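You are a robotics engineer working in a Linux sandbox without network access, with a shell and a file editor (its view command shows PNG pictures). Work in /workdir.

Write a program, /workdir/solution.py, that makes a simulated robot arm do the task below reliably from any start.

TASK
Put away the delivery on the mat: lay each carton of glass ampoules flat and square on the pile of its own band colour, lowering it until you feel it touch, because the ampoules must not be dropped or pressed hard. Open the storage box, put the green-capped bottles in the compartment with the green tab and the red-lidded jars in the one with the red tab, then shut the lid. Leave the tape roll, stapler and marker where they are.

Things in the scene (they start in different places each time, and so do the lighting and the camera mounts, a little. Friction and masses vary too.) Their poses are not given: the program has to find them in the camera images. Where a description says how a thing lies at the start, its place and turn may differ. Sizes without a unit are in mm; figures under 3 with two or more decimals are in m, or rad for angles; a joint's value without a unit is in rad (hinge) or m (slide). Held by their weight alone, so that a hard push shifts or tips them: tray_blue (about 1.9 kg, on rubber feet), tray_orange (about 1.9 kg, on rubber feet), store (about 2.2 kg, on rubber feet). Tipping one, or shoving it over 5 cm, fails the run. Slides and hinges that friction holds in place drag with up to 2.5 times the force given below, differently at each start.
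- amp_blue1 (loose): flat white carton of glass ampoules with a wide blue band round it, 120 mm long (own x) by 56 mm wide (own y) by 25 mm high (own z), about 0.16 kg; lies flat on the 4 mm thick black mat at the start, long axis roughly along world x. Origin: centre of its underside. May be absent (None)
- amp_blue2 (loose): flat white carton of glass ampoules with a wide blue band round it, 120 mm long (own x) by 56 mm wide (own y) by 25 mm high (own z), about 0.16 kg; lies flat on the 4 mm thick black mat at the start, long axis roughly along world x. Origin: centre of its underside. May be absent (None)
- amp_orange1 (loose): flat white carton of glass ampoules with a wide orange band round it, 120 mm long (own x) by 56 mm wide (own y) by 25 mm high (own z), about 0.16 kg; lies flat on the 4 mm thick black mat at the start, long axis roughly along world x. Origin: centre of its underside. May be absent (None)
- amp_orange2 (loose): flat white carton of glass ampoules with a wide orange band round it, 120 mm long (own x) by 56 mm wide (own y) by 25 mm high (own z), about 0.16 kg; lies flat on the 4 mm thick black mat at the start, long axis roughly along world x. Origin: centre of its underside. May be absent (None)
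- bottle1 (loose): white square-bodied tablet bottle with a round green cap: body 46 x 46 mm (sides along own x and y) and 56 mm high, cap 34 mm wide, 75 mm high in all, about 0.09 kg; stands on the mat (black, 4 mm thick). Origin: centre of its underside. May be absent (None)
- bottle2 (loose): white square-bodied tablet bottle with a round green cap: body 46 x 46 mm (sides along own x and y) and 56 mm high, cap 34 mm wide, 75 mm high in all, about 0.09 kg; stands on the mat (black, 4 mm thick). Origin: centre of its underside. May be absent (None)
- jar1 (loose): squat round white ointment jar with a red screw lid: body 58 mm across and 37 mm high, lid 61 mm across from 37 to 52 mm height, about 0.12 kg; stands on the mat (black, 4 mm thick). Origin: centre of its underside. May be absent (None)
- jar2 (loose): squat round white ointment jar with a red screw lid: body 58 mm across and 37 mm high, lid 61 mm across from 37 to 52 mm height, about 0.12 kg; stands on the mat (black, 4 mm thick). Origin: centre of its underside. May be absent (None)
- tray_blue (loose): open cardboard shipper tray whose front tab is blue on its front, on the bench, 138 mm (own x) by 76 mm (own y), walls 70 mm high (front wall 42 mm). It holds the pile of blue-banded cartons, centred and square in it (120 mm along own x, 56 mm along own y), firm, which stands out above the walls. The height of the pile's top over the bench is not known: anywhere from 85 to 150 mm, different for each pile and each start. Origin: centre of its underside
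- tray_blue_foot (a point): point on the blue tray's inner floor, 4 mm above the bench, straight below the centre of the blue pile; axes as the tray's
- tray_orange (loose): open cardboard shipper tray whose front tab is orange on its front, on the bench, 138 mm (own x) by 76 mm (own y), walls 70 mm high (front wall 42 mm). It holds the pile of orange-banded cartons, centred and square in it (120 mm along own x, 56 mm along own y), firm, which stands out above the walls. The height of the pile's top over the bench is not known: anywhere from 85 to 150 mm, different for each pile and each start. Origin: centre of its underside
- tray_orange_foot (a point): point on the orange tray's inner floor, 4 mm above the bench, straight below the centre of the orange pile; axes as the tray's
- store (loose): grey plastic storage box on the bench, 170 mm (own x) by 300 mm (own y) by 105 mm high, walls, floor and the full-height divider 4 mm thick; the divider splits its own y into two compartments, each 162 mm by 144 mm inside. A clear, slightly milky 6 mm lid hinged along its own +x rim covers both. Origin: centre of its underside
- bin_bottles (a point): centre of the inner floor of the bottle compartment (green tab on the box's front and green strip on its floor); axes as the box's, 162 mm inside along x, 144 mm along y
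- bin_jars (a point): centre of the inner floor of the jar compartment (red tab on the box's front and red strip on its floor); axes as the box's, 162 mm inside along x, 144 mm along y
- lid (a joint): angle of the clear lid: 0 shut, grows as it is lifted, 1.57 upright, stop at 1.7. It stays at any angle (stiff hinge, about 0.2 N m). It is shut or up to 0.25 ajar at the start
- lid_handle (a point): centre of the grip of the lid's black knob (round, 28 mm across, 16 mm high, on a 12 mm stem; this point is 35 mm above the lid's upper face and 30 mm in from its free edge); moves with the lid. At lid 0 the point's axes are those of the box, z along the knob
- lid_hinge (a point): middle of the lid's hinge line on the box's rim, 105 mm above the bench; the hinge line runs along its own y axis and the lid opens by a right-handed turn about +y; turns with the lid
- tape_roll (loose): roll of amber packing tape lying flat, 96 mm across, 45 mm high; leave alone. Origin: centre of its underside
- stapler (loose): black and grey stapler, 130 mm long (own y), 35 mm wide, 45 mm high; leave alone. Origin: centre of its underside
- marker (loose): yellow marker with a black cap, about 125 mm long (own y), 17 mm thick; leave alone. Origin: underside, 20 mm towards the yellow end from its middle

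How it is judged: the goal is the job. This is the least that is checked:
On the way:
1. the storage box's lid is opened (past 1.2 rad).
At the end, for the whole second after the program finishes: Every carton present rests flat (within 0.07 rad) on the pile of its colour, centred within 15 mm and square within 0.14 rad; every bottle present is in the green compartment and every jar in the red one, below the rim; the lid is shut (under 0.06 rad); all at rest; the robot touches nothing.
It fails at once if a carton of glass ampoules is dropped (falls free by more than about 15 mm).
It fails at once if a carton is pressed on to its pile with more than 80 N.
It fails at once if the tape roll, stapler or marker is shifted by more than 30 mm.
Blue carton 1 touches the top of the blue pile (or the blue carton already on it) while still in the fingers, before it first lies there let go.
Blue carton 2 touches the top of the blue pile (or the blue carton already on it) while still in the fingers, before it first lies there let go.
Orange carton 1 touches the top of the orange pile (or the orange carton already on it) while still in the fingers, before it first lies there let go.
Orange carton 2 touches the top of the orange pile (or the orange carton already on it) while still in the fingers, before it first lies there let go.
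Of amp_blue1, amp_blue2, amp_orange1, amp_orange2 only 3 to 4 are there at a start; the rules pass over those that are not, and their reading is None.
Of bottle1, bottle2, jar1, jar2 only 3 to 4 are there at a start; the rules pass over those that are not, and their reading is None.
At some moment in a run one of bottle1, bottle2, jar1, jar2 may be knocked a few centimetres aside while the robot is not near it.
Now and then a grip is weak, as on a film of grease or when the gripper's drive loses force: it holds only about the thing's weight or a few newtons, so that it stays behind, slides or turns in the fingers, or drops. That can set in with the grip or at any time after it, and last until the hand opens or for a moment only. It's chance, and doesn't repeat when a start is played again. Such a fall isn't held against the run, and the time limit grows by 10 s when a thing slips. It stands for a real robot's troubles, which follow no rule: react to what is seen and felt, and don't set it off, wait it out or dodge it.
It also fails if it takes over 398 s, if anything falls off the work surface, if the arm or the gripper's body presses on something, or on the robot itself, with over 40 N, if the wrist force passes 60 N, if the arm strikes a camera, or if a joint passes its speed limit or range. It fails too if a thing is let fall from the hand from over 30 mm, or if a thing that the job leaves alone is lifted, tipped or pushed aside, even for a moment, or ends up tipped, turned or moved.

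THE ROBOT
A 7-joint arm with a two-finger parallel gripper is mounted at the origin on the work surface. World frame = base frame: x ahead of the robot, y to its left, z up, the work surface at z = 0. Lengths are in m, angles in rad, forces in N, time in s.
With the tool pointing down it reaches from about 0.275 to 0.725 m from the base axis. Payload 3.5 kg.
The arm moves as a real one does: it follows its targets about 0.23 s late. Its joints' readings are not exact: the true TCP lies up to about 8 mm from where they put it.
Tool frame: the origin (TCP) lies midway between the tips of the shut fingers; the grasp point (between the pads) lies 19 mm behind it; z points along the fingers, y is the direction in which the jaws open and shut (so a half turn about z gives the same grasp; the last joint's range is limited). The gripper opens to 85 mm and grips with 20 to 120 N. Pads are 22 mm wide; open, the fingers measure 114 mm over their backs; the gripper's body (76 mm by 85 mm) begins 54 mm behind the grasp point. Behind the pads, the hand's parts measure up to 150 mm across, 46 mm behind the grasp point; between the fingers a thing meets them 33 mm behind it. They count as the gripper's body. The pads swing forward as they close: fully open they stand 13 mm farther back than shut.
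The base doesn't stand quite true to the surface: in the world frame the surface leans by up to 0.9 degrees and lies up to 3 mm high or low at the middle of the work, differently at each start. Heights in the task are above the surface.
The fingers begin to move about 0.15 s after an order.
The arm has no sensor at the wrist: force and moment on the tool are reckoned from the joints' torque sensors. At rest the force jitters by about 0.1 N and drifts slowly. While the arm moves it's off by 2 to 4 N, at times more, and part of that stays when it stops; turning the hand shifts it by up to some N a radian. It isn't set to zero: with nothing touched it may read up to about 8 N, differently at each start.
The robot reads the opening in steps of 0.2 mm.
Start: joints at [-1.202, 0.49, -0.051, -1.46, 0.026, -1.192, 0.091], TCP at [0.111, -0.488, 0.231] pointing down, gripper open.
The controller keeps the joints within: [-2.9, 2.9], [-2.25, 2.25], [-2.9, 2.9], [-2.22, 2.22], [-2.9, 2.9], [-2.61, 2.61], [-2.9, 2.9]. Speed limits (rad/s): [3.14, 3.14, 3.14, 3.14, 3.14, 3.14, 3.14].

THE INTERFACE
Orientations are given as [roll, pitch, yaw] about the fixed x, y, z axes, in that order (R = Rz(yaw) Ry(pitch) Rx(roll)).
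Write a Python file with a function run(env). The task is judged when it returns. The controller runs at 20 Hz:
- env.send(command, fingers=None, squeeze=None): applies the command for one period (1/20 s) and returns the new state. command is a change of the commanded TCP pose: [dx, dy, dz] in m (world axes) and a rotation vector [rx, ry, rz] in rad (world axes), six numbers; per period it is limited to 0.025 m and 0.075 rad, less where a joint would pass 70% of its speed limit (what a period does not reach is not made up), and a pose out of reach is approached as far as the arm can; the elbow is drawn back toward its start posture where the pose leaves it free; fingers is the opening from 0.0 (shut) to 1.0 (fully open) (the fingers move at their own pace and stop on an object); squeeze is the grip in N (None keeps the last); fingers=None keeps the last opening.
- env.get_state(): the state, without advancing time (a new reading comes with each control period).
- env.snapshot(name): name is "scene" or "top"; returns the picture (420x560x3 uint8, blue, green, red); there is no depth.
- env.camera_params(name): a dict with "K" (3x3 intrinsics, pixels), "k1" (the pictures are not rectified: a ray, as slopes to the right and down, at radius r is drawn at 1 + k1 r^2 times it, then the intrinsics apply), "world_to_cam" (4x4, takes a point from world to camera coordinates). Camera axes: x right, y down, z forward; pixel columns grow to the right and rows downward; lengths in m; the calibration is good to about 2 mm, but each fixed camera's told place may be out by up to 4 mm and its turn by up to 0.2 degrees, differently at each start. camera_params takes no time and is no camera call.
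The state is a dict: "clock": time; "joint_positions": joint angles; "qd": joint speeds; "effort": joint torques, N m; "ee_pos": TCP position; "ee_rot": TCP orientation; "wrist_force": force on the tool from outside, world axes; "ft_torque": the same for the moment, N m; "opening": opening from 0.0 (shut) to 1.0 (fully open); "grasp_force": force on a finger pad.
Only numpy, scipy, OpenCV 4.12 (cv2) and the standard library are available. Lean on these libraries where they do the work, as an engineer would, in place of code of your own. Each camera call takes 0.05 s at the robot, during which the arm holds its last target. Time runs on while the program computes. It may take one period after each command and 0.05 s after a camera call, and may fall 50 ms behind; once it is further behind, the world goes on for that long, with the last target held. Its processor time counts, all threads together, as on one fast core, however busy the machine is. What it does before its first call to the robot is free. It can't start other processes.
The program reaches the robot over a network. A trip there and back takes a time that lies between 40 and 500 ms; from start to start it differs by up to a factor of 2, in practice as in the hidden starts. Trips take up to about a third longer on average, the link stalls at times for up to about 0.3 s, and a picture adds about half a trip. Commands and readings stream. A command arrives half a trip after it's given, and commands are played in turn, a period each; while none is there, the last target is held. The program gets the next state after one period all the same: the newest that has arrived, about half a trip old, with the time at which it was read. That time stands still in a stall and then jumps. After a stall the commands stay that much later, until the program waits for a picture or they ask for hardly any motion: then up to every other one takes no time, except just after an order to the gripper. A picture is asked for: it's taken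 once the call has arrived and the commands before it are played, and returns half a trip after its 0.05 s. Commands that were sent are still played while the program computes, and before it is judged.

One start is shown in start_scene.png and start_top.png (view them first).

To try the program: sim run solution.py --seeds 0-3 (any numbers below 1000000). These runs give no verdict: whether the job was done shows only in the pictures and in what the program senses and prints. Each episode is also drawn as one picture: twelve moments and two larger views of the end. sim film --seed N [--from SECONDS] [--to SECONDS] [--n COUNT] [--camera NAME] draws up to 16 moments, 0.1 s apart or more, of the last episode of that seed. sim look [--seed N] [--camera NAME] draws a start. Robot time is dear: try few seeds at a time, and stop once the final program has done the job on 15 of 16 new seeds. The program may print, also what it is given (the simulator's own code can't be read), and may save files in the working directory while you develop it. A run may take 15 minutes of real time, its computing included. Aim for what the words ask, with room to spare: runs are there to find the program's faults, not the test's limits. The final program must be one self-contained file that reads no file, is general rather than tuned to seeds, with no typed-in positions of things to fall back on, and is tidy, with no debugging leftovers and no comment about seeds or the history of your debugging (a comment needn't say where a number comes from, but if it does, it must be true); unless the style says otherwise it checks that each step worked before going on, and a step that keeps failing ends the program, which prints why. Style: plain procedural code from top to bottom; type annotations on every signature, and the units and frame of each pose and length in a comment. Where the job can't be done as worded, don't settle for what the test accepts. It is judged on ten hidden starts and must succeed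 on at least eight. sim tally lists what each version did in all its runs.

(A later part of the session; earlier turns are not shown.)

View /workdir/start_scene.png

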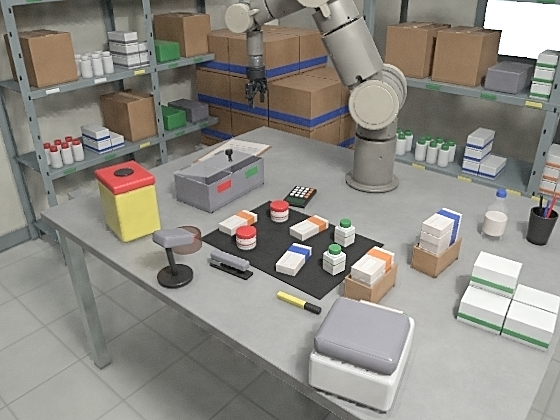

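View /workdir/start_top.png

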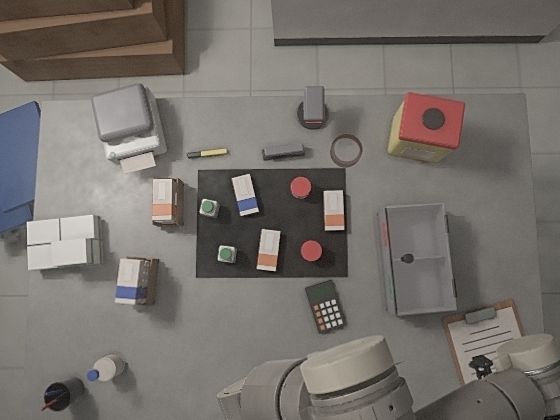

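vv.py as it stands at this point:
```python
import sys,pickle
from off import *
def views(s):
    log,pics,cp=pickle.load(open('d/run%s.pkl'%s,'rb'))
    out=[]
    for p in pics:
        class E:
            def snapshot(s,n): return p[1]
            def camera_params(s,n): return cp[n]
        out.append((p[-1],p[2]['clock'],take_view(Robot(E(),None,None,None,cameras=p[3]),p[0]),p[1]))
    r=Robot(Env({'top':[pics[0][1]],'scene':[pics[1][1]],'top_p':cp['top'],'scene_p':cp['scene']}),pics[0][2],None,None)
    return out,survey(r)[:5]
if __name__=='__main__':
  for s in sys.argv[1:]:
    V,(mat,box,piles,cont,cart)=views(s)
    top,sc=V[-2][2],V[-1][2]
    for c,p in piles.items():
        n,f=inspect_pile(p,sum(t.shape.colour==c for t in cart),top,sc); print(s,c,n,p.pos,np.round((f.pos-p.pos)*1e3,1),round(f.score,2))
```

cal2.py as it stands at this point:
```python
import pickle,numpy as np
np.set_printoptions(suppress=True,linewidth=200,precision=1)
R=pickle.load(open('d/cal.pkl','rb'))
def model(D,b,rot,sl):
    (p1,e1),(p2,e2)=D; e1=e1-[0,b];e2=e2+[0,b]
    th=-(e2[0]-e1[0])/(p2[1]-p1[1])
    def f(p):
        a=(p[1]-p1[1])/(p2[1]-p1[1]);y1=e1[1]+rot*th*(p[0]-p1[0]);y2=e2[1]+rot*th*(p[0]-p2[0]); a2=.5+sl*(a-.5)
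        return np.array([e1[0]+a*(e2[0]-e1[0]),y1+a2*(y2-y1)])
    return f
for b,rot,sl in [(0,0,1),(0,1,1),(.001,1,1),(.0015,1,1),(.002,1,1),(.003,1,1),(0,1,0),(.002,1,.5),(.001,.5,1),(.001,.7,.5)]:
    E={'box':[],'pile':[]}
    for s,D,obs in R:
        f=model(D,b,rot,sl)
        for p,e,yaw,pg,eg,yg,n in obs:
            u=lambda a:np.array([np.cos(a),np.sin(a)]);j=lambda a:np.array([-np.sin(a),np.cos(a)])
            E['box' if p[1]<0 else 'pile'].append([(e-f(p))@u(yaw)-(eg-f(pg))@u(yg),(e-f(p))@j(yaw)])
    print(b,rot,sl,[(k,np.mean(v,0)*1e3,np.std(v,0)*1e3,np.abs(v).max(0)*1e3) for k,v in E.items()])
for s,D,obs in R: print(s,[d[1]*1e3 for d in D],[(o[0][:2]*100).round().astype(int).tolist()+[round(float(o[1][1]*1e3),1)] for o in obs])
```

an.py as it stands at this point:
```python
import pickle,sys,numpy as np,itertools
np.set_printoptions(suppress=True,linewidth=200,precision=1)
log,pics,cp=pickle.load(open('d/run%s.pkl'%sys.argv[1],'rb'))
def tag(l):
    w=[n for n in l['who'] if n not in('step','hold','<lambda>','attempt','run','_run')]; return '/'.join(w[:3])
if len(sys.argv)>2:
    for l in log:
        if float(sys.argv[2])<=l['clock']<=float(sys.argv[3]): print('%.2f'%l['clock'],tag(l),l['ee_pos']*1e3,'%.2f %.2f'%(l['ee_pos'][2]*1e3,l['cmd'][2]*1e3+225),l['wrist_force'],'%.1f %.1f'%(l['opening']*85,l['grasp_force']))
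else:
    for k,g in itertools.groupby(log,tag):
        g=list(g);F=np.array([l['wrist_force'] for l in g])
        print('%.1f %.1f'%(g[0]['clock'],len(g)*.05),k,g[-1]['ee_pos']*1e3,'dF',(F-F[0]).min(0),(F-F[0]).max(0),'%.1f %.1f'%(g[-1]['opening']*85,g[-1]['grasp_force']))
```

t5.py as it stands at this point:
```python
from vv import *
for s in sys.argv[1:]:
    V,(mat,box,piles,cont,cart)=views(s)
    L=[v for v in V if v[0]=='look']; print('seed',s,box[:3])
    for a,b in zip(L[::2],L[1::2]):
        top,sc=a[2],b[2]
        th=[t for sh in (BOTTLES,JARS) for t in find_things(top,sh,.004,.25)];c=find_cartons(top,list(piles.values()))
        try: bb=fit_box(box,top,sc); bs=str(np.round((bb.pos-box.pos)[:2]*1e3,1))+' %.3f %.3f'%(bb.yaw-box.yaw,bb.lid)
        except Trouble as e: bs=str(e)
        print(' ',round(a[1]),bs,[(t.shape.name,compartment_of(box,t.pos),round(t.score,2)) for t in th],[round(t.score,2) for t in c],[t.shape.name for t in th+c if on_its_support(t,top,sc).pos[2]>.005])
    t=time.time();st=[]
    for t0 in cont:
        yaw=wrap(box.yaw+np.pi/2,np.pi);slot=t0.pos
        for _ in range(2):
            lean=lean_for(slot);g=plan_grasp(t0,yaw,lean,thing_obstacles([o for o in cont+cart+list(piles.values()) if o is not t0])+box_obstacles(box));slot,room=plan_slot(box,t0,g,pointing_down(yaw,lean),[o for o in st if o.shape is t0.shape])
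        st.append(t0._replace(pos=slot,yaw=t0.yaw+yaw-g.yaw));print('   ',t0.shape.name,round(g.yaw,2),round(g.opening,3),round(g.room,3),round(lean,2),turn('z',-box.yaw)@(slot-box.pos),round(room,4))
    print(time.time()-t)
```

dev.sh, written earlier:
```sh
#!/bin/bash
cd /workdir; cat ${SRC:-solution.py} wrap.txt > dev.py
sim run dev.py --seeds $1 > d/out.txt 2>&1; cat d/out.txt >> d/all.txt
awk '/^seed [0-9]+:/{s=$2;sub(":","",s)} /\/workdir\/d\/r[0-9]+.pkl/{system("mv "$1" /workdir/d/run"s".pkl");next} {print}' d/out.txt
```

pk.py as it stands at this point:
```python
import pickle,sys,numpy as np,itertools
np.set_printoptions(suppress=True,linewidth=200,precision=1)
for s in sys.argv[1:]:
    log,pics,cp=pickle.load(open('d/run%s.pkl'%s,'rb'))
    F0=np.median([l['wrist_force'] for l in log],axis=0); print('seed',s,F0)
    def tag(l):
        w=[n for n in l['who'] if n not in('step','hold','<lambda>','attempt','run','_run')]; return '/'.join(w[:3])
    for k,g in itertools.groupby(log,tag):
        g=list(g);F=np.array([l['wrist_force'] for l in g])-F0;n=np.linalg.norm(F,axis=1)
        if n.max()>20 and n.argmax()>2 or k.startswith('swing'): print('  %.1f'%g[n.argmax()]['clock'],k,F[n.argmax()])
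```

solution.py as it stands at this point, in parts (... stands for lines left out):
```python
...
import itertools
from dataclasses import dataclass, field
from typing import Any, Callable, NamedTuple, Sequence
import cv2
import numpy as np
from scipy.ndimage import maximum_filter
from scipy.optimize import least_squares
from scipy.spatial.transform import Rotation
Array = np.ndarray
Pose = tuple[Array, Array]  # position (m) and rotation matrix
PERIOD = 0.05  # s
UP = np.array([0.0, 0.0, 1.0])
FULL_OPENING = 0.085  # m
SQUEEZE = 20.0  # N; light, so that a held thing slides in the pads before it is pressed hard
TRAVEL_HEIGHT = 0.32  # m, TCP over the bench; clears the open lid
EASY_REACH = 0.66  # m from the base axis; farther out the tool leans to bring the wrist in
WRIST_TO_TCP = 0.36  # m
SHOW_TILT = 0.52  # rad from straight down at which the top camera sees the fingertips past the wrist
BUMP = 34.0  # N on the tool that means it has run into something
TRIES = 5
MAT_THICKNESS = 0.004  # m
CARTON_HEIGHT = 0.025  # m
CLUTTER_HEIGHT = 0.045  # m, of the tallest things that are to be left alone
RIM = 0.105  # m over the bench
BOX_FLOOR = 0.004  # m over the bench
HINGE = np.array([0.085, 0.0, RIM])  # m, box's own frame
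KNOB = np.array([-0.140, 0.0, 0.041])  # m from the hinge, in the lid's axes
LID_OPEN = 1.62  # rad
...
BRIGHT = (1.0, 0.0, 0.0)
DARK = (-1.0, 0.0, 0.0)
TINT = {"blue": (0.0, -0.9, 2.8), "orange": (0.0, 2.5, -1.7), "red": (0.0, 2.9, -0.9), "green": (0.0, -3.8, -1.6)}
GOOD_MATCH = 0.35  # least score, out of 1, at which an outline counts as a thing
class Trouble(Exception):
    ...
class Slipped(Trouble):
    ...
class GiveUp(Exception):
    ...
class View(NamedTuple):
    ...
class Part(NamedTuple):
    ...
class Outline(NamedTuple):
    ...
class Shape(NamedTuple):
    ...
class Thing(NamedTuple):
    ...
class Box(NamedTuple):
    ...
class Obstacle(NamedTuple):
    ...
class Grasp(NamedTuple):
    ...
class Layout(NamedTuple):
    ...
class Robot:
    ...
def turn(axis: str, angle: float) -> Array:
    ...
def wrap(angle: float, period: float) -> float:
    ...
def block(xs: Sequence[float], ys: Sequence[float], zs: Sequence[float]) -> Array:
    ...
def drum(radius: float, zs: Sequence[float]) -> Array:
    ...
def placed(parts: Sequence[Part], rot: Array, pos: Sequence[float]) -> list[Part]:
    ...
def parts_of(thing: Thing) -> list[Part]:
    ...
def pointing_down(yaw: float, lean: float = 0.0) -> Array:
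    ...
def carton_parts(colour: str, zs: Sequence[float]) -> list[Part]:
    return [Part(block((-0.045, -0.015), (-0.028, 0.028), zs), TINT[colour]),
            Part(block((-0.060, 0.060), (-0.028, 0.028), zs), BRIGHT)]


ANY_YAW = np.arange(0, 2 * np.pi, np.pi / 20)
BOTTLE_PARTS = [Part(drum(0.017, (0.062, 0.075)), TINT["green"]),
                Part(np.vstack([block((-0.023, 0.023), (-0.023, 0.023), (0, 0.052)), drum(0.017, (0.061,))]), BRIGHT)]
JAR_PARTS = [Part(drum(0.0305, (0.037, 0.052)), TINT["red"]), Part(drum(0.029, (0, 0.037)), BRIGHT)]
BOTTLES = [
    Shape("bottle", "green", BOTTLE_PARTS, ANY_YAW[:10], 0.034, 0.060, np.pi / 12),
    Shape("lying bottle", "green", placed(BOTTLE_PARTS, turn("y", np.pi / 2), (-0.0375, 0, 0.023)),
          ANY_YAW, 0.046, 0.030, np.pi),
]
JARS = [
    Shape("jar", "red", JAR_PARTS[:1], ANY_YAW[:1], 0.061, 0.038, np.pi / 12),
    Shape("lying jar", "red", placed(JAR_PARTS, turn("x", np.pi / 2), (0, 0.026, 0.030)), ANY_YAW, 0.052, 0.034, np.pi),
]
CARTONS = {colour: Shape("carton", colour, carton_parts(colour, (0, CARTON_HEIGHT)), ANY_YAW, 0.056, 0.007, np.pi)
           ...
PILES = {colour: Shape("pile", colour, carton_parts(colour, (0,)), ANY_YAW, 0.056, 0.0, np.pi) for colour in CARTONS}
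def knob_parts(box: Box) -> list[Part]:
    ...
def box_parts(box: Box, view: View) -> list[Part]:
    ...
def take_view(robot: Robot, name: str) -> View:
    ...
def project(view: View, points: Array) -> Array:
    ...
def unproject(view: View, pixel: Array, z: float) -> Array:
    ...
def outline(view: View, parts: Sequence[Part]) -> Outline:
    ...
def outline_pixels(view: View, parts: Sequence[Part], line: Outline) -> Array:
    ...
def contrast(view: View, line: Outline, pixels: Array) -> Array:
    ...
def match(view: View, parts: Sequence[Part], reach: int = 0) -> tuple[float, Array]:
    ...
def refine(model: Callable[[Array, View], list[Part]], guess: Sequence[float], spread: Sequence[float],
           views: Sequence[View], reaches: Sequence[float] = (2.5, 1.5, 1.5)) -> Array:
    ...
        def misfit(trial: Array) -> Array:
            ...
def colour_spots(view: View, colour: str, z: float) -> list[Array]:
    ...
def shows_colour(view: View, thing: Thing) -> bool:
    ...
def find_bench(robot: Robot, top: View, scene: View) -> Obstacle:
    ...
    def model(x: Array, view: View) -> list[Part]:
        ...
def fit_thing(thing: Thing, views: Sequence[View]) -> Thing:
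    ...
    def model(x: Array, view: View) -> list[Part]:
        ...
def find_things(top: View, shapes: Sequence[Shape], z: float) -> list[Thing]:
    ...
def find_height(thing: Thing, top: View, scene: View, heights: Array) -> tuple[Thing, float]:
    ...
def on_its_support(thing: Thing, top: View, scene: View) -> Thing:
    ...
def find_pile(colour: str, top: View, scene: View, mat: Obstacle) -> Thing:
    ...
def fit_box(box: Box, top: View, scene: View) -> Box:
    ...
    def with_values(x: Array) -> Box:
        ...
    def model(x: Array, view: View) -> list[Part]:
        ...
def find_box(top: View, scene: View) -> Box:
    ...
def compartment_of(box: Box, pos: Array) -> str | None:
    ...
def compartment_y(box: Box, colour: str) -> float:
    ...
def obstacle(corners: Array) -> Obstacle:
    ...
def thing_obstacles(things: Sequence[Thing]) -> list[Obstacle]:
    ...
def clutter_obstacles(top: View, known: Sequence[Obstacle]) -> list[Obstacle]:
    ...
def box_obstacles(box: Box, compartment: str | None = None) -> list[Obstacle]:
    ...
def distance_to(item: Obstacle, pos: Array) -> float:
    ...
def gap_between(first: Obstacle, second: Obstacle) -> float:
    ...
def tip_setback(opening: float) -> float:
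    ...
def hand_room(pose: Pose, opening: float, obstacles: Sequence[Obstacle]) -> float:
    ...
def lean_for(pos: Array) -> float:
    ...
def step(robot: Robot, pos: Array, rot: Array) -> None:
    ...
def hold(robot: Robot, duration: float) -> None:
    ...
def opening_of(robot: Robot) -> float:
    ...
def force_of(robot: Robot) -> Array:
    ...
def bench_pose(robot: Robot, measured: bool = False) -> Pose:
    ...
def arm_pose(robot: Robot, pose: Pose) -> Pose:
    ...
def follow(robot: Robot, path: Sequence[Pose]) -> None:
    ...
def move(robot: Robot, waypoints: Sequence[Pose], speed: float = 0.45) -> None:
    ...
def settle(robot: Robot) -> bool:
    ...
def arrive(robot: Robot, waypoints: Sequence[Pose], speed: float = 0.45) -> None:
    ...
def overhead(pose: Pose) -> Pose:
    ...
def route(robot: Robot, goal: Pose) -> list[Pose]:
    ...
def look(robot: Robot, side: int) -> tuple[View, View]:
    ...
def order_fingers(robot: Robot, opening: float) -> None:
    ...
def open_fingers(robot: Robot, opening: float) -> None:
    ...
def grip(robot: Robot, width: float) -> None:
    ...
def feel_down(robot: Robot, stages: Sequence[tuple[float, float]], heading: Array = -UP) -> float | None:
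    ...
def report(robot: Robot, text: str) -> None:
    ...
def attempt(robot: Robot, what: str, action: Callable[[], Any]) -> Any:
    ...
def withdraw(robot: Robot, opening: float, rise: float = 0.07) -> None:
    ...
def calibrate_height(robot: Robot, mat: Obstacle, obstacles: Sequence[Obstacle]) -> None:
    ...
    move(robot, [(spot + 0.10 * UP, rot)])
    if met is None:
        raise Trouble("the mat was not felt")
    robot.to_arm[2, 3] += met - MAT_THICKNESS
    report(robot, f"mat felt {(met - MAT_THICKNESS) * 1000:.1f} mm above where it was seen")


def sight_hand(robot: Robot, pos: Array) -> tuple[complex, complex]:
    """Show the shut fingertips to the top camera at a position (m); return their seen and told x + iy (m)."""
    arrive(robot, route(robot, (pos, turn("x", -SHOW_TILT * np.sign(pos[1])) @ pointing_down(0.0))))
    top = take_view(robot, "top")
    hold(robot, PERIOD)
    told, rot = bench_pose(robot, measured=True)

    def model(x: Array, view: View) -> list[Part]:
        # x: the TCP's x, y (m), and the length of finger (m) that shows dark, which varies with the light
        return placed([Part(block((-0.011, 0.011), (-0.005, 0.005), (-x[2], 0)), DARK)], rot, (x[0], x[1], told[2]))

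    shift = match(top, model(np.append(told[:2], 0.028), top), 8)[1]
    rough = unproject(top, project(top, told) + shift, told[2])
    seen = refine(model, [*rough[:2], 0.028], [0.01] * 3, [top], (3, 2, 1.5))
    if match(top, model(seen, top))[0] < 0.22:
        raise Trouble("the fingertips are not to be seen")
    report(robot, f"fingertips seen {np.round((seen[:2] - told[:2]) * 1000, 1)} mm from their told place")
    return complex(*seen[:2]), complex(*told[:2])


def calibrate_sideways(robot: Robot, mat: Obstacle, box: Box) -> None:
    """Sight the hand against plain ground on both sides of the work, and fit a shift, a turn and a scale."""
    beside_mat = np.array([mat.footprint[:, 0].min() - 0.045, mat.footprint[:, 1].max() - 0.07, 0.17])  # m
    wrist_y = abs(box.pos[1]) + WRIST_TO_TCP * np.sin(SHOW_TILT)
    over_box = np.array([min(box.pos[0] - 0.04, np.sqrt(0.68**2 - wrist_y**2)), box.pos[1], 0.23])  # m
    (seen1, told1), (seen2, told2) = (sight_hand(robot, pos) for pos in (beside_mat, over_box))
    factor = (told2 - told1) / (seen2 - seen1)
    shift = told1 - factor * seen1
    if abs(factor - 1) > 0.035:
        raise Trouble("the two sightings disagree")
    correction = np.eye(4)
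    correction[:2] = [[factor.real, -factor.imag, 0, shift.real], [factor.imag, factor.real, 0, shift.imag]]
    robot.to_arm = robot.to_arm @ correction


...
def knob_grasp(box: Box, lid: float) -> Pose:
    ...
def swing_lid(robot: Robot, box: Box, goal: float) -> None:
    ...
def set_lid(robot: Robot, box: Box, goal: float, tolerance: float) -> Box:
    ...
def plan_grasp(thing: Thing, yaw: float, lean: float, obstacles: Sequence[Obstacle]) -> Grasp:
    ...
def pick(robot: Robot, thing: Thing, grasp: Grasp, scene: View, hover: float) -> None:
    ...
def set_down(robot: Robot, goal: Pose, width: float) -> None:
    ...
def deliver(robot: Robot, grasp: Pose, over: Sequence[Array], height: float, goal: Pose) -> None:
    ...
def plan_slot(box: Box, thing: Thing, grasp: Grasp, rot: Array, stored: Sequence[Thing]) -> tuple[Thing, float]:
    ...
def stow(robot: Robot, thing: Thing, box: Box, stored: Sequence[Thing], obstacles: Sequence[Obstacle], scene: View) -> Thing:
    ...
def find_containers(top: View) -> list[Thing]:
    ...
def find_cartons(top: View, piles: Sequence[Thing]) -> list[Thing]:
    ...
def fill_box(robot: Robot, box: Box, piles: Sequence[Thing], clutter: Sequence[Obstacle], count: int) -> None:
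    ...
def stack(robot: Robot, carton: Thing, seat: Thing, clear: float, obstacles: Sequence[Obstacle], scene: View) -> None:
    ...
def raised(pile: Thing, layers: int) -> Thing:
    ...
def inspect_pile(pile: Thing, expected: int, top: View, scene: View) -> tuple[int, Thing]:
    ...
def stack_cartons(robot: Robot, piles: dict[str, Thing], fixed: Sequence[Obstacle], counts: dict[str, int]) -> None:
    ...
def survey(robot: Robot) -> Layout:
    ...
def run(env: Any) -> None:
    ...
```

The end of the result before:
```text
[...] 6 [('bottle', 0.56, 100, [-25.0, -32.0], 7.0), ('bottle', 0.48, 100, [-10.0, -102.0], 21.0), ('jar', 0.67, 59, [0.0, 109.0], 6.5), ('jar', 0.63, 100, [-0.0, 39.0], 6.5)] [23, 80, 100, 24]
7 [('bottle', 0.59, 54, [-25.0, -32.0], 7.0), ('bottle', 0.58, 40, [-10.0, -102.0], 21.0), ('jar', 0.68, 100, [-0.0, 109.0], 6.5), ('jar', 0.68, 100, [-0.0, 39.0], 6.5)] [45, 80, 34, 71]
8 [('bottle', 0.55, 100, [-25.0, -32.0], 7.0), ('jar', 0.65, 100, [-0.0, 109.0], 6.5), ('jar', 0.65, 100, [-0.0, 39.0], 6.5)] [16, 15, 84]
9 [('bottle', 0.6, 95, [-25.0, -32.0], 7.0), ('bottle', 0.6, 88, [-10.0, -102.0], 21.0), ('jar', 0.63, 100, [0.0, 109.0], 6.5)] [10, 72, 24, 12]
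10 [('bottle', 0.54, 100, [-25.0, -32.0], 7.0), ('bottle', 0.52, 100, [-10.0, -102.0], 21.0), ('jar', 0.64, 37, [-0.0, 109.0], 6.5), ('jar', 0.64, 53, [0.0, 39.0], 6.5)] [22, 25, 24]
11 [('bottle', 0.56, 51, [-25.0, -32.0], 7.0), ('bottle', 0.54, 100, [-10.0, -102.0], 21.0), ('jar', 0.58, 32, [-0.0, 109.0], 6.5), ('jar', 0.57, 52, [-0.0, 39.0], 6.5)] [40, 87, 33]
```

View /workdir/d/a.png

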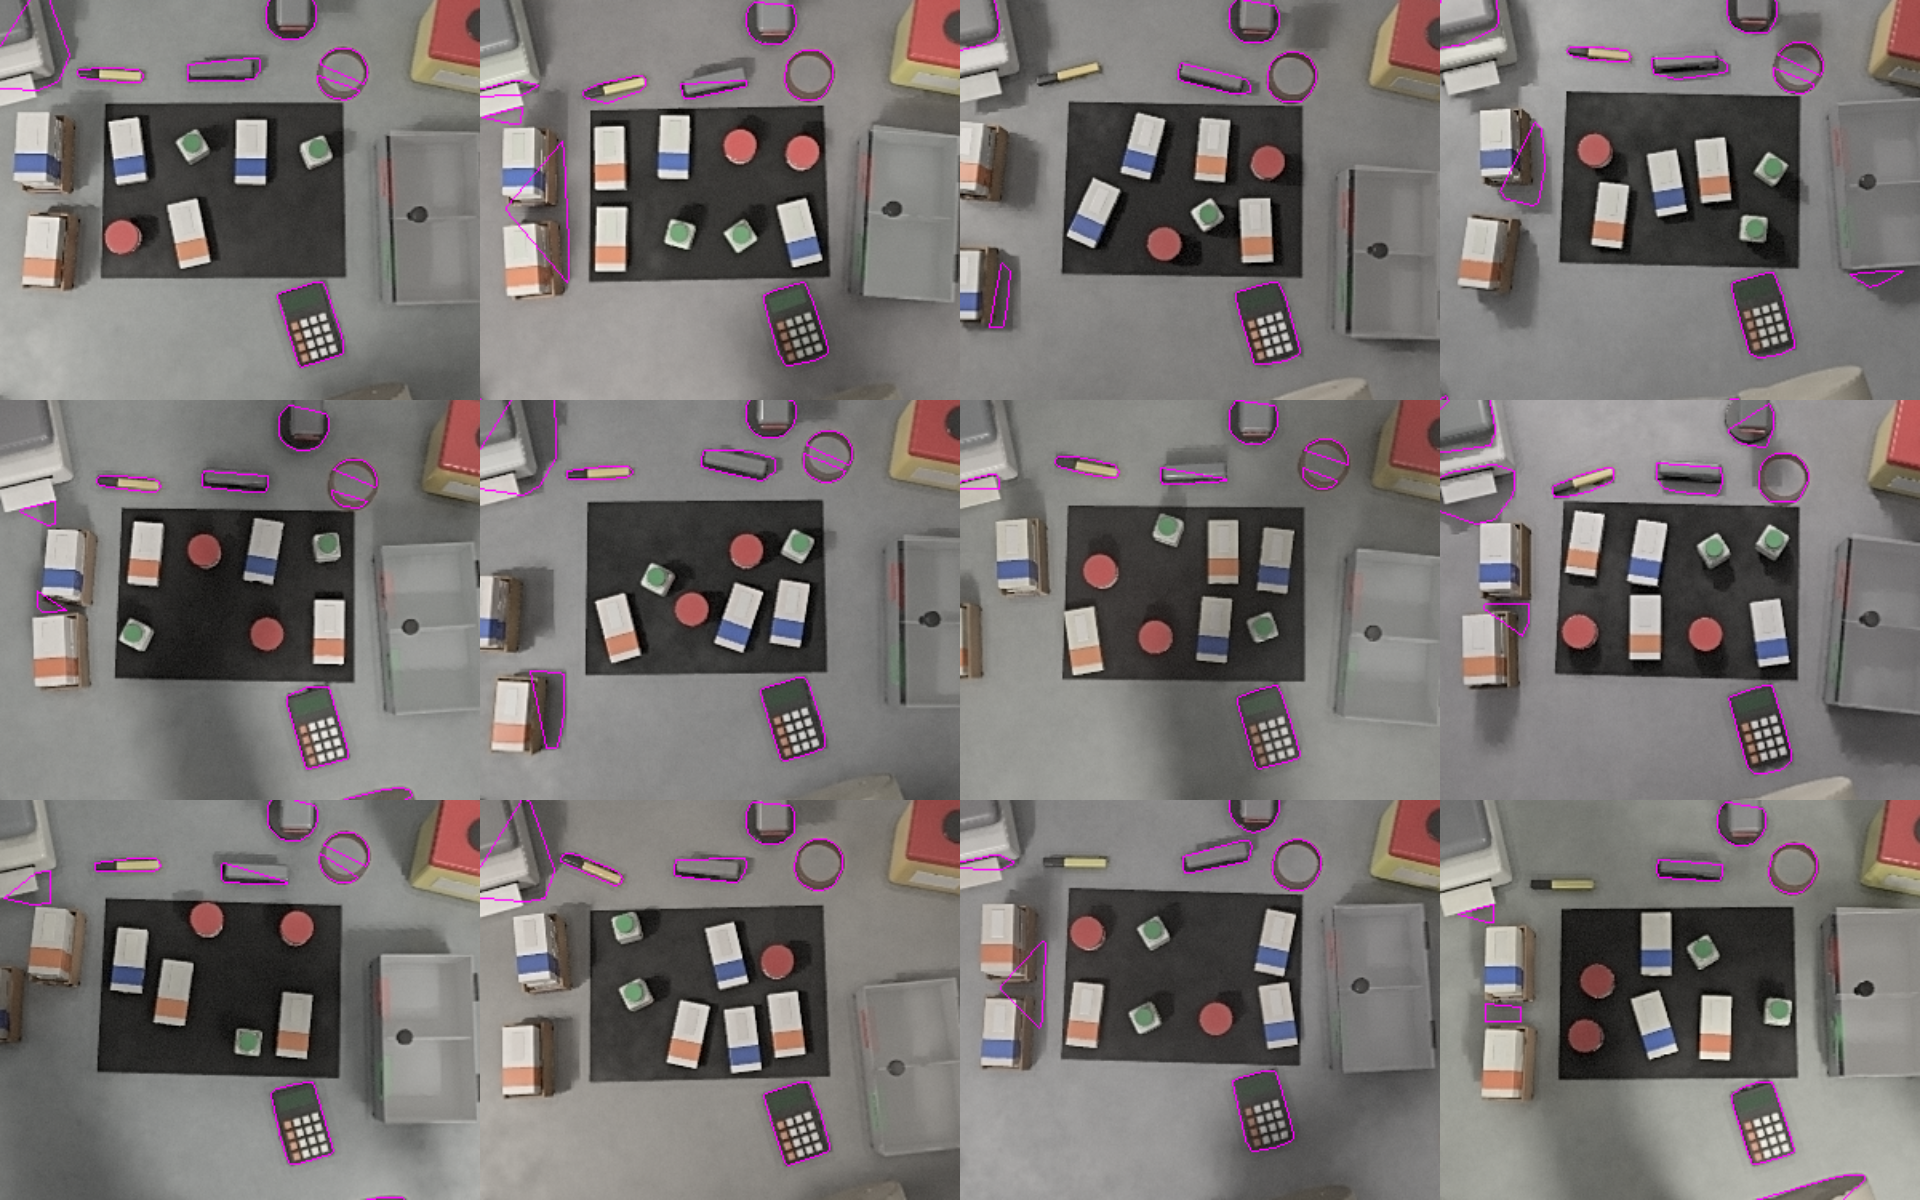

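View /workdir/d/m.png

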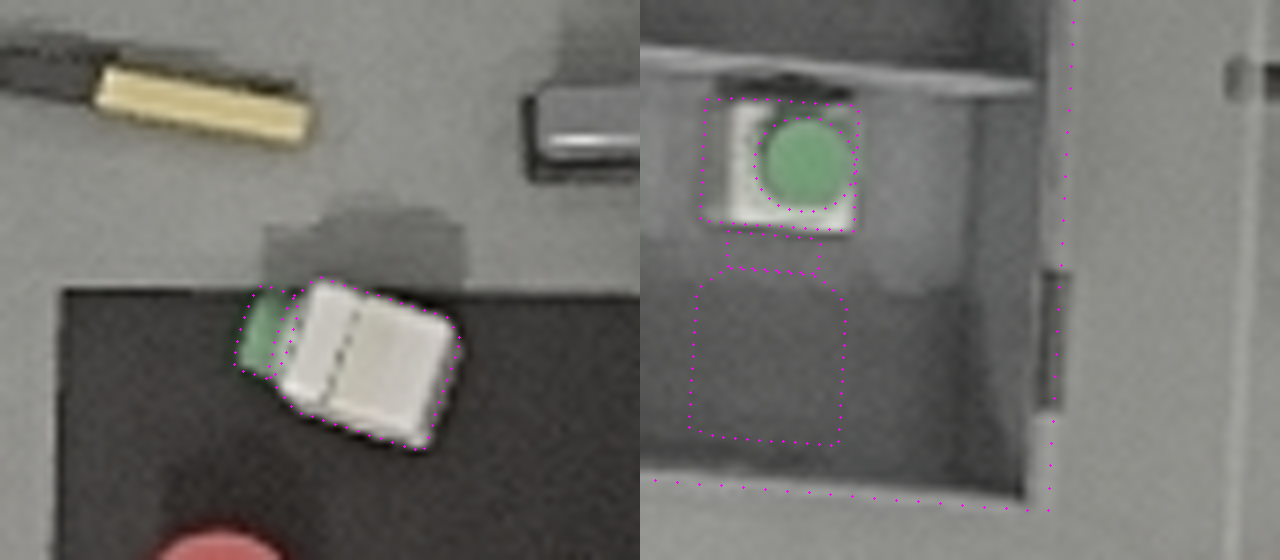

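```bash
cd /workdir; python3 - <<'E'
exec(open('ed.py').read())
rep("ANY_YAW, 0.046, 0.030,","ANY_YAW, 0.046, 0.032,")
between("def sight_hand(","def calibrate_sideways(",'''def find_fingertips(top: View, pose: Pose) -> tuple[Array, float]:
    """The x, y (m) at which the shut fingertips show when the arm tells a tool pose, and how well they show."""
    told, rot = pose

    def model(x: Array, view: View) -> list[Part]:
        # x: the TCP's x, y (m), and the length of finger (m) that shows dark, which varies with the light
        return placed([Part(block((-0.011, 0.011), (-0.005, 0.005), (-x[2], 0)), DARK)], rot, (x[0], x[1], told[2]))

    shift = match(top, model(np.append(told[:2], 0.028), top), 8)[1]
    rough = unproject(top, project(top, told) + shift, told[2])
    x = refine(model, [*rough[:2], 0.028], [0.01] * 3, [top], (3, 2, 1.5))
    return x[:2], match(top, model(x, top))[0]


def sight_hand(robot: Robot, pos: Array) -> tuple[complex, complex]:
    """Show the shut fingertips to the top camera at a position (m); return their seen and told x + iy (m)."""
    side, sightings = np.sign(pos[1]), []
    for swing in (0.0, 0.35, 0.7):  # rad; a turn takes the glare off the fingers
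        goal = (pos, turn("z", swing * side) @ turn("x", -SHOW_TILT * side) @ pointing_down(0.0))
        arrive(robot, [goal] if sightings else route(robot, goal))
        top = take_view(robot, "top")
        hold(robot, PERIOD)
        pose = bench_pose(robot, measured=True)
        sightings.append((*find_fingertips(top, pose), pose[0][:2]))
        if sightings[-1][1] > GOOD_MATCH:
            break
    seen, score, told = max(sightings, key=lambda sighting: sighting[1])
    if score < 0.2:
        raise Trouble("the fingertips are not to be seen")
    report(robot, f"fingertips seen {np.round((seen - told) * 1000, 1)} mm from their told place")
    return complex(*seen), complex(*told)


''')
save()
E
cat > t10.py <<'E'
from vv import *
ims=[]
for s in sys.argv[1:]:
    log,pics,cp=pickle.load(open('d/run%s.pkl'%s,'rb'));V,_=views(s)
    for p,v in zip(pics,V):
        if p[-1]!='sight_hand': continue
        told=np.linalg.solve(p[4],np.r_[p[2]['ee_pos'],1])[:3];rot=p[5].T@Rotation.from_euler('xyz',p[2]['ee_rot']).as_matrix()
        x,sc=find_fingertips(v[2],(told,rot));print(s,((x-told[:2])*1e3).round(1),round(sc,2))
        u=project(v[2],told).astype(int);ims.append(draw(S,p[1],v[2],[placed([Part(block((-.011,.011),(-.005,.005),(-.028,0)),DARK)],rot,np.r_[x,told[2]])],(u[0]-22,u[1]-22,u[0]+22,u[1]+22),8))
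ims+=[ims[0]*0]*3
cv2.imwrite('d/a.png',np.vstack([np.hstack(ims[j:j+4]) for j in range(0,len(ims)-3,4)]))
E
./dev.sh 6,9,10,11; python3 t10.py 6 7 9 10 11
```

View /workdir/d/a.png

```text
seed 6: ran (267.15 s, 10.18 s of it while the program computed)
  peaks (forces smoothed over 0.04 s; joint_speed as a share of its limit): {'wrist_N': 31.36, 'joint_speed': 0.56}
  printed:
     17 s: mat felt 4.5 mm above where it was seen
     23 s: fingertips seen [-7.5  0.6] mm from their told place
     28 s: fingertips seen [4.4 0.3] mm from their told place
     47 s: the lid stands at 1.597 rad
     49 s: stowing a bottle
     67 s: touch felt 1.4 mm above the expected height
     70 s: stowing a lying bottle
     97 s: touch felt 1.6 mm above the expected height
    101 s: stowing a jar
    121 s: touch felt 1.7 mm above the expected height
    124 s: stowing a jar
    145 s: touch felt 1.7 mm above the expected height
    173 s: the lid stands at -0.001 rad
    175 s: taking a carton to the orange pile
    193 s: touch felt 1.4 mm above the expected height
    196 s: it lies 1.2 mm and 0.004 rad off the pile
    196 s: taking a carton to the blue pile
    214 s: touch felt -0.8 mm above the expected height
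    218 s: it lies 3.0 mm and 0.002 rad off the pile
    218 s: taking a carton to the blue pile
    237 s: touch felt -1.2 mm above the expected height
    241 s: it lies 3.0 mm and 0.002 rad off the pile
    241 s: taking a carton to the orange pile
    260 s: touch felt 0.0 mm above the expected height
    264 s: it lies 2.8 mm and 0.006 rad off the pile
    264 s: everything is put away
seed 9: ran (234.37 s, 9.38 s of it while the program computed)
  peaks (forces smoothed over 0.04 s; joint_speed as a share of its limit): {'wrist_N': 23.99, 'joint_speed': 0.55}
  printed:
     18 s: mat felt 0.5 mm above where it was seen
     22 s: fingertips seen [2.  5.5] mm from their told place
     27 s: fingertips seen [10.1  5.4] mm from their told place
     46 s: the lid stands at 1.605 rad
     47 s: stowing a bottle
     66 s: touch felt 7.3 mm above the expected height
     69 s: stowing a bottle
     89 s: touch felt 4.6 mm above the expected height
     92 s: stowing a jar
    111 s: touch felt 2.6 mm above the expected height
    138 s: the lid stands at -0.012 rad
    140 s: taking a carton to the orange pile
    158 s: touch felt -0.8 mm above the expected height
    162 s: it lies 1.1 mm and 0.008 rad off the pile
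    162 s: taking a carton to the blue pile
    181 s: touch felt -1.9 mm above the expected height
    185 s: it lies 3.0 mm and 0.002 rad off the pile
    185 s: taking a carton to the blue pile
    204 s: touch felt -2.1 mm above the expected height
    207 s: it lies 0.9 mm and 0.004 rad off the pile
    207 s: taking a carton to the orange pile
    228 s: touch felt -3.5 mm above the expected height
    231 s: it lies 2.4 mm and 0.010 rad off the pile
    231 s: everything is put away
seed 10: ran (260.48 s, 10.07 s of it while the program computed)
  peaks (forces smoothed over 0.04 s; joint_speed as a share of its limit): {'wrist_N': 25.76, 'joint_speed': 0.52}
  printed:
     17 s: mat felt 3.7 mm above where it was seen
     22 s: fingertips seen [-0.8  4.8] mm from their told place
     27 s: fingertips seen [3.8 3.5] mm from their told place
     45 s: the lid stands at 1.607 rad
     47 s: stowing a bottle
     67 s: touch felt 2.1 mm above the expected height
     70 s: stowing a bottle
     90 s: touch felt 1.6 mm above the expected height
     93 s: stowing a jar
    117 s: touch felt -11.4 mm above the expected height
    122 s: stowing a jar
    142 s: touch felt 2.1 mm above the expected height
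    171 s: the lid stands at -0.001 rad
    173 s: taking a carton to the orange pile
    191 s: touch felt -0.7 mm above the expected height
    194 s: it lies 1.1 mm and 0.006 rad off the pile
    194 s: taking a carton to the blue pile
    217 s: touch felt -1.5 mm above the expected height
    220 s: it lies 0.7 mm and 0.001 rad off the pile
    220 s: taking a carton to the blue pile
    230 s: it slipped out of the fingers
    233 s: taking a carton to the blue pile
    254 s: touch felt -2.7 mm above the expected height
    257 s: it lies 0.2 mm and 0.005 rad off the pile
    257 s: everything is put away
seed 11: ran (236.72 s, 10.22 s of it while the program computed)
  peaks (forces smoothed over 0.04 s; joint_speed as a share of its limit): {'wrist_N': 19.18, 'joint_speed': 0.56}
  printed:
     18 s: mat felt -1.0 mm above where it was seen
     24 s: fingertips seen [-5.7  3.9] mm from their told place
     29 s: fingertips seen [1.9 4. ] mm from their told place
     46 s: the lid stands at 1.604 rad
     48 s: stowing a bottle
     64 s: touch felt 1.3 mm above the expected height
     68 s: stowing a bottle
     86 s: touch felt 0.9 mm above the expected height
     89 s: stowing a jar
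    109 s: touch felt 1.4 mm above the expected height
    113 s: stowing a jar
    132 s: touch felt 2.2 mm above the expected height
    159 s: the lid stands at -0.006 rad
    160 s: taking a carton to the blue pile
    177 s: touch felt 1.2 mm above the expected height
    180 s: it lies 3.3 mm and 0.007 rad off the pile
    180 s: taking a carton to the blue pile
    189 s: it slipped out of the fingers
    192 s: taking a carton to the blue pile
    209 s: touch felt -0.8 mm above the expected height
    213 s: it lies 0.4 mm and 0.026 rad off the pile
    213 s: taking a carton to the orange pile
    230 s: touch felt -1.3 mm above the expected height
    234 s: it lies 2.4 mm and 0.002 rad off the pile
    234 s: everything is put away
seed 6 drawn, picture: /workdir/pics/film_27_6.png
seed 9 drawn, picture: /workdir/pics/film_27_9.png
seed 10 drawn, picture: /workdir/pics/film_27_10.png
seed 11 drawn, picture: /workdir/pics/film_27_11.png
4 run
6 [-4.5  2.1] 0.25
6 [-7.8  0.4] 0.53
6 [4.1 0.3] 0.59
7 [-4.6  2.1] 0.51
7 [2.7 0.1] 0.43
9 [2.1 5.4] 0.6
9 [10.1  5.1] 0.65
10 [-0.9  4.8] 0.46
10 [4.2 3.3] 0.58
11 [-6.9  3. ] 0.32
11 [-5.8  3.8] 0.49
11 [2.1 4.1] 0.56
```

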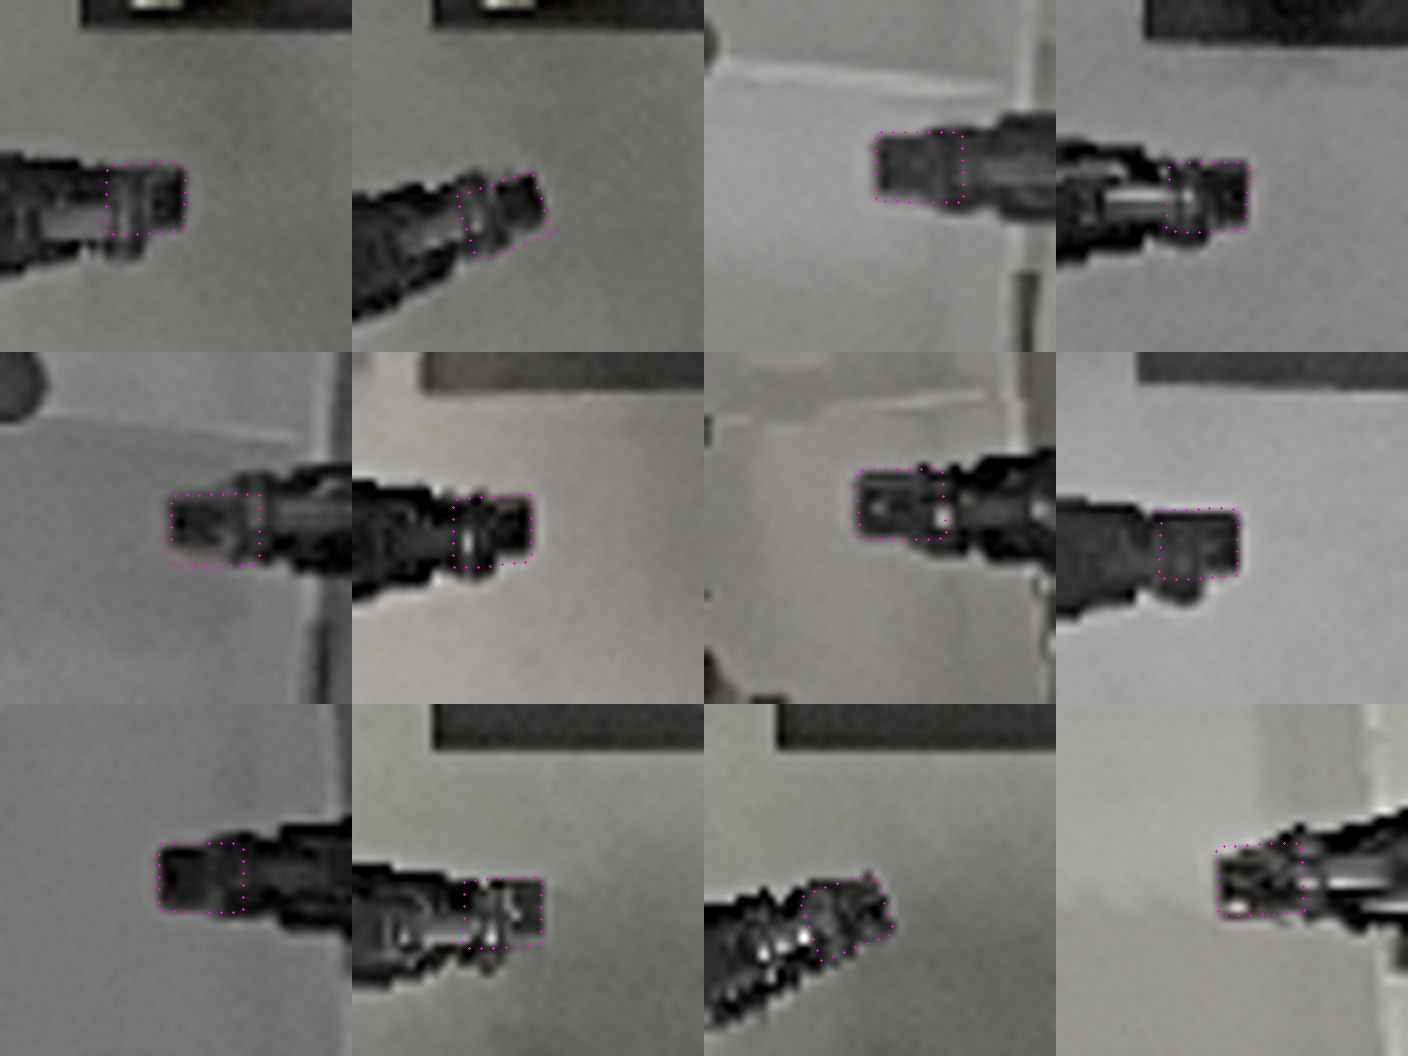

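```bash
cd /workdir; python3 - <<'E'
s=open('cal.py').read()
a=s.index("    D=[]");b=s.index("    rel=[]")
s=s[:a]+'''    D={}
    for L0,sp in ((.028,.01),(.02,.005),(.015,.005),(.012,.004)):
      D[L0]=[]
      for p,v in [q for q in zip(pics,V) if q[0][-1]=='sight_hand']:
        told=np.linalg.solve(A,np.r_[p[2]['ee_pos'],1])[:3];rot=Lv.T@Rotation.from_euler('xyz',p[2]['ee_rot']).as_matrix();top=v[2]
        m=lambda x,v:placed([Part(block((-.011,.011),(-.005,.005),(-x[2],0)),DARK)],rot,np.r_[x[:2],told[2]])
        sh=match(top,m(np.r_[told[:2],L0],top),8)[1];x=refine(m,[*unproject(top,project(top,told)+sh,told[2])[:2],L0],[.01,.01,sp],[top],(3,2,1.5));D[L0].append((told,x[:2]-told[:2],match(top,m(x,top))[0]))
'''+s[b:]
open('cal.py','w').write(s)
E
python3 cal.py 0 1 2 3 4 5 6 7 8 9 10 11; cat > cal2.py <<'E'
import pickle,numpy as np
np.set_printoptions(suppress=True,linewidth=200,precision=1)
R=pickle.load(open('d/cal.pkl','rb'))
for L0 in R[0][1]:
  for pick in (0,-2):
    E={'box':[],'pile':[]}
    for s,D,obs in R:
        (p1,e1,_),(p2,e2,_)=D[L0][pick],D[L0][-1];c=lambda v:complex(*v[:2])
        def f(p): z=c(e1)+(c(e2)-c(e1))*(c(p)-c(p1))/(c(p2)-c(p1)); return np.array([z.real,z.imag])
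        for p,e,yaw,pg,eg,yg,n in obs:
            u=lambda a:np.array([np.cos(a),np.sin(a)]);j=lambda a:np.array([-np.sin(a),np.cos(a)])
            E['box' if p[1]<0 else 'pile'].append([(e-f(p))@u(yaw)-(eg-f(pg))@u(yg),(e-f(p))@j(yaw)])
    print(L0,[(k,np.mean(v,0)*1e3,np.std(v,0)*1e3,np.abs(v).max(0)*1e3) for k,v in E.items()],np.sort([round(d[2]*100) for r in R for d in r[1][L0]])[:4])
E
python3 cal2.py; python3 an.py 10 | awk '$1>226 && $1<232';python3 an.py 11 | awk '$1>186 && $1<191'; python3 pk.py 6 9 10 11; python3 t5.py 5 7 8 9 10 11 2>&1 | awk '/^seed/{print;n=0;next} n++==0{print substr($0,1,40)}'
```

View /workdir/pics/film_27_6.png

```text
0.028 [('box', array([-1.,  0.]), array([1.4, 0.9]), array([4.2, 2.5])), ('pile', array([ 0.2, -0.8]), array([1.4, 0.9]), array([3.6, 3.4]))] [25 32 41 43]
0.028 [('box', array([-1.1,  0. ]), array([1.5, 0.9]), array([4.2, 2.5])), ('pile', array([ 0.4, -0.8]), array([1.5, 0.9]), array([3.6, 3.7]))] [25 32 41 43]
0.02 [('box', array([-0.8,  0.1]), array([1.5, 0.9]), array([4.6, 2.3])), ('pile', array([ 0.1, -0.8]), array([1.4, 1. ]), array([3., 4.]))] [43 43 48 48]
0.02 [('box', array([-0.9,  0.1]), array([1.6, 0.9]), array([4.1, 2.3])), ('pile', array([ 0.3, -0.8]), array([1.5, 1.1]), array([3.8, 4.6]))] [43 43 48 48]
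0.015 [('box', array([-0.7,  0.1]), array([3.7, 0.8]), array([16.5,  2.5])), ('pile', array([ 0.2, -4.7]), array([1.6, 9.5]), array([ 4.3, 30.5]))] [19 39 43 43]
0.015 [('box', array([-0.9, -0. ]), array([1.8, 0.9]), array([4.3, 2.5])), ('pile', array([ 0.4, -2.9]), array([1.8, 7.3]), array([ 4.3, 30.5]))] [19 39 43 43]
0.012 [('box', array([-0.7,  0.7]), array([1.6, 2.2]), array([4. , 8.8])), ('pile', array([ 0.2, -1. ]), array([1.3, 1.3]), array([3., 5.]))] [41 43 43 45]
0.012 [('box', array([-0.8,  0.7]), array([1.7, 2.3]), array([4. , 8.7])), ('pile', array([ 0.3, -1. ]), array([1.5, 1.3]), array([3.8, 5.2]))] [41 43 43 45]
226.7 0.9 follow/move/arrive [ 468.6 -159.9   46.3] dF [-0.8 -0.2 -1. ] [2.3 3.2 1.9] 79.9 0.0
227.6 0.6 settle/arrive/pick [ 468.4 -159.8   10.9] dF [-3.1 -1.3 -1.4] [0.9 0.8 2.1] 79.9 0.0
228.2 0.1 order_fingers/grip/pick [ 468.5 -159.9   10.6] dF [0. 0. 0.] [0. 0. 0.] 79.9 0.0
228.2 0.9 grip/pick/stack [ 468.2 -159.7   10.3] dF [-2.9 -1.5 -2.5] [0.  1.2 5. ] 55.2 22.2
229.1 0.9 follow/move/arrive [ 467.3 -159.6   52.7] dF [-0.2 -2.2 -4.2] [3.  0.8 1.2] 36.5 0.0
229.9 3.1 follow/move/look [201.8 321.8 329.4] dF [-3.3 -4.  -3.1] [0.6 1.3 2.5] 0.0 0.0
186.3 0.9 follow/move/arrive [633.2  61.8  32. ] dF [-1.3 -0.  -1.4] [1.1 3.2 1.1] 80.1 0.0
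187.2 0.5 settle/arrive/pick [633.4  61.6   7.3] dF [-0.5 -0.6 -1.6] [0.2 0.9 0.5] 80.1 0.0
187.6 0.1 order_fingers/grip/pick [633.5  61.6   7.1] dF [0. 0. 0.] [0. 0. 0.] 80.1 0.0
187.7 0.7 grip/pick/stack [633.3  61.8   6. ] dF [-1.3 -1.4 -2.2] [ 2.2  1.7 15.3] 55.2 22.4
188.3 0.7 follow/move/arrive [631.7  61.2  44.6] dF [-3.4 -0.8 -4.3] [0.  1.8 0. ] 40.3 0.0
189.0 3.0 follow/move/look [197.8 393.2 318.7] dF [-2.6 -2.1 -2.1] [2.5 1.3 2. ] 0.0 0.0
seed 6 [-3.4  1.5  0.2]
  15.9 feel_down/calibrate_height [-4.4  2.1 21.5]
  34.1 swing_lid/set_lid [3.7 0.6 3.3]
  36.7 swing_lid/set_lid/main [12.8  0.7 -4.8]
  66.8 feel_down/set_down/deliver [-5.8  4.5 19.6]
  67.3 open_fingers/withdraw/set_down [-5.5  4.9 20.4]
  97.5 feel_down/set_down/deliver [-3.1  8.4 27.3]
  97.9 open_fingers/withdraw/set_down [-2.7  8.8 28.5]
  155.3 swing_lid/set_lid [3.3 0.1 1.6]
  157.5 swing_lid/set_lid/main [12.6 -5.6  2.2]
  168.5 feel_down/swing_lid/set_lid [ 0.2 10.1 19.7]
seed 9 [-2.   1.1 -1.3]
  32.9 swing_lid/set_lid [ 1.7 -3.7  0.5]
  34.9 swing_lid/set_lid/main [ 9.8 -4.  -6.9]
  65.5 feel_down/set_down/deliver [ 1.2  6.  22.9]
  88.4 feel_down/set_down/deliver [-1.4  5.7 24.5]
  88.9 open_fingers/withdraw/set_down [-1.2  5.8 24.5]
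  120.3 swing_lid/set_lid [-0.2 -2.  -0.3]
  124.7 swing_lid/set_lid/main [ 0.1 -3.8 11.9]
  133.9 feel_down/swing_lid/set_lid [-5.7  8.6 23.5]
  193.3 grip/pick/stack [-5.8  4.5 25.7]
seed 10 [1.2 1.5 1.7]
  16.6 feel_down/calibrate_height [-7.4  2.7 22.3]
  32.5 swing_lid/set_lid [-2.7  0.3 -0.3]
  38.0 swing_lid/set_lid/main [ -3.    1.4 -14.9]
  153.2 swing_lid/set_lid [-1.   0.3  0.6]
  158.0 swing_lid/set_lid/main [-7.1  0.3 13.6]
  167.0 feel_down/swing_lid/set_lid [-8.8 12.4 23.2]
  253.7 feel_down/set_down/deliver [-5.  -0.8 19.4]
seed 11 [-0.5  1.4 -0.6]
  33.8 swing_lid/set_lid [-2.2 -1.2  0.6]
  38.6 swing_lid/set_lid/main [ -1.8  -0.4 -14.4]
  141.3 swing_lid/set_lid [-4.8 -0.4 -0.2]
  145.7 swing_lid/set_lid/main [-8.4 -0.2 16.8]
seed 5 (array([ 0.4617, -0.4007,  0.    ]), np.float64(-1.5965256167605244), np.float64(0.18925544186900742))
Traceback (most recent call last):
```

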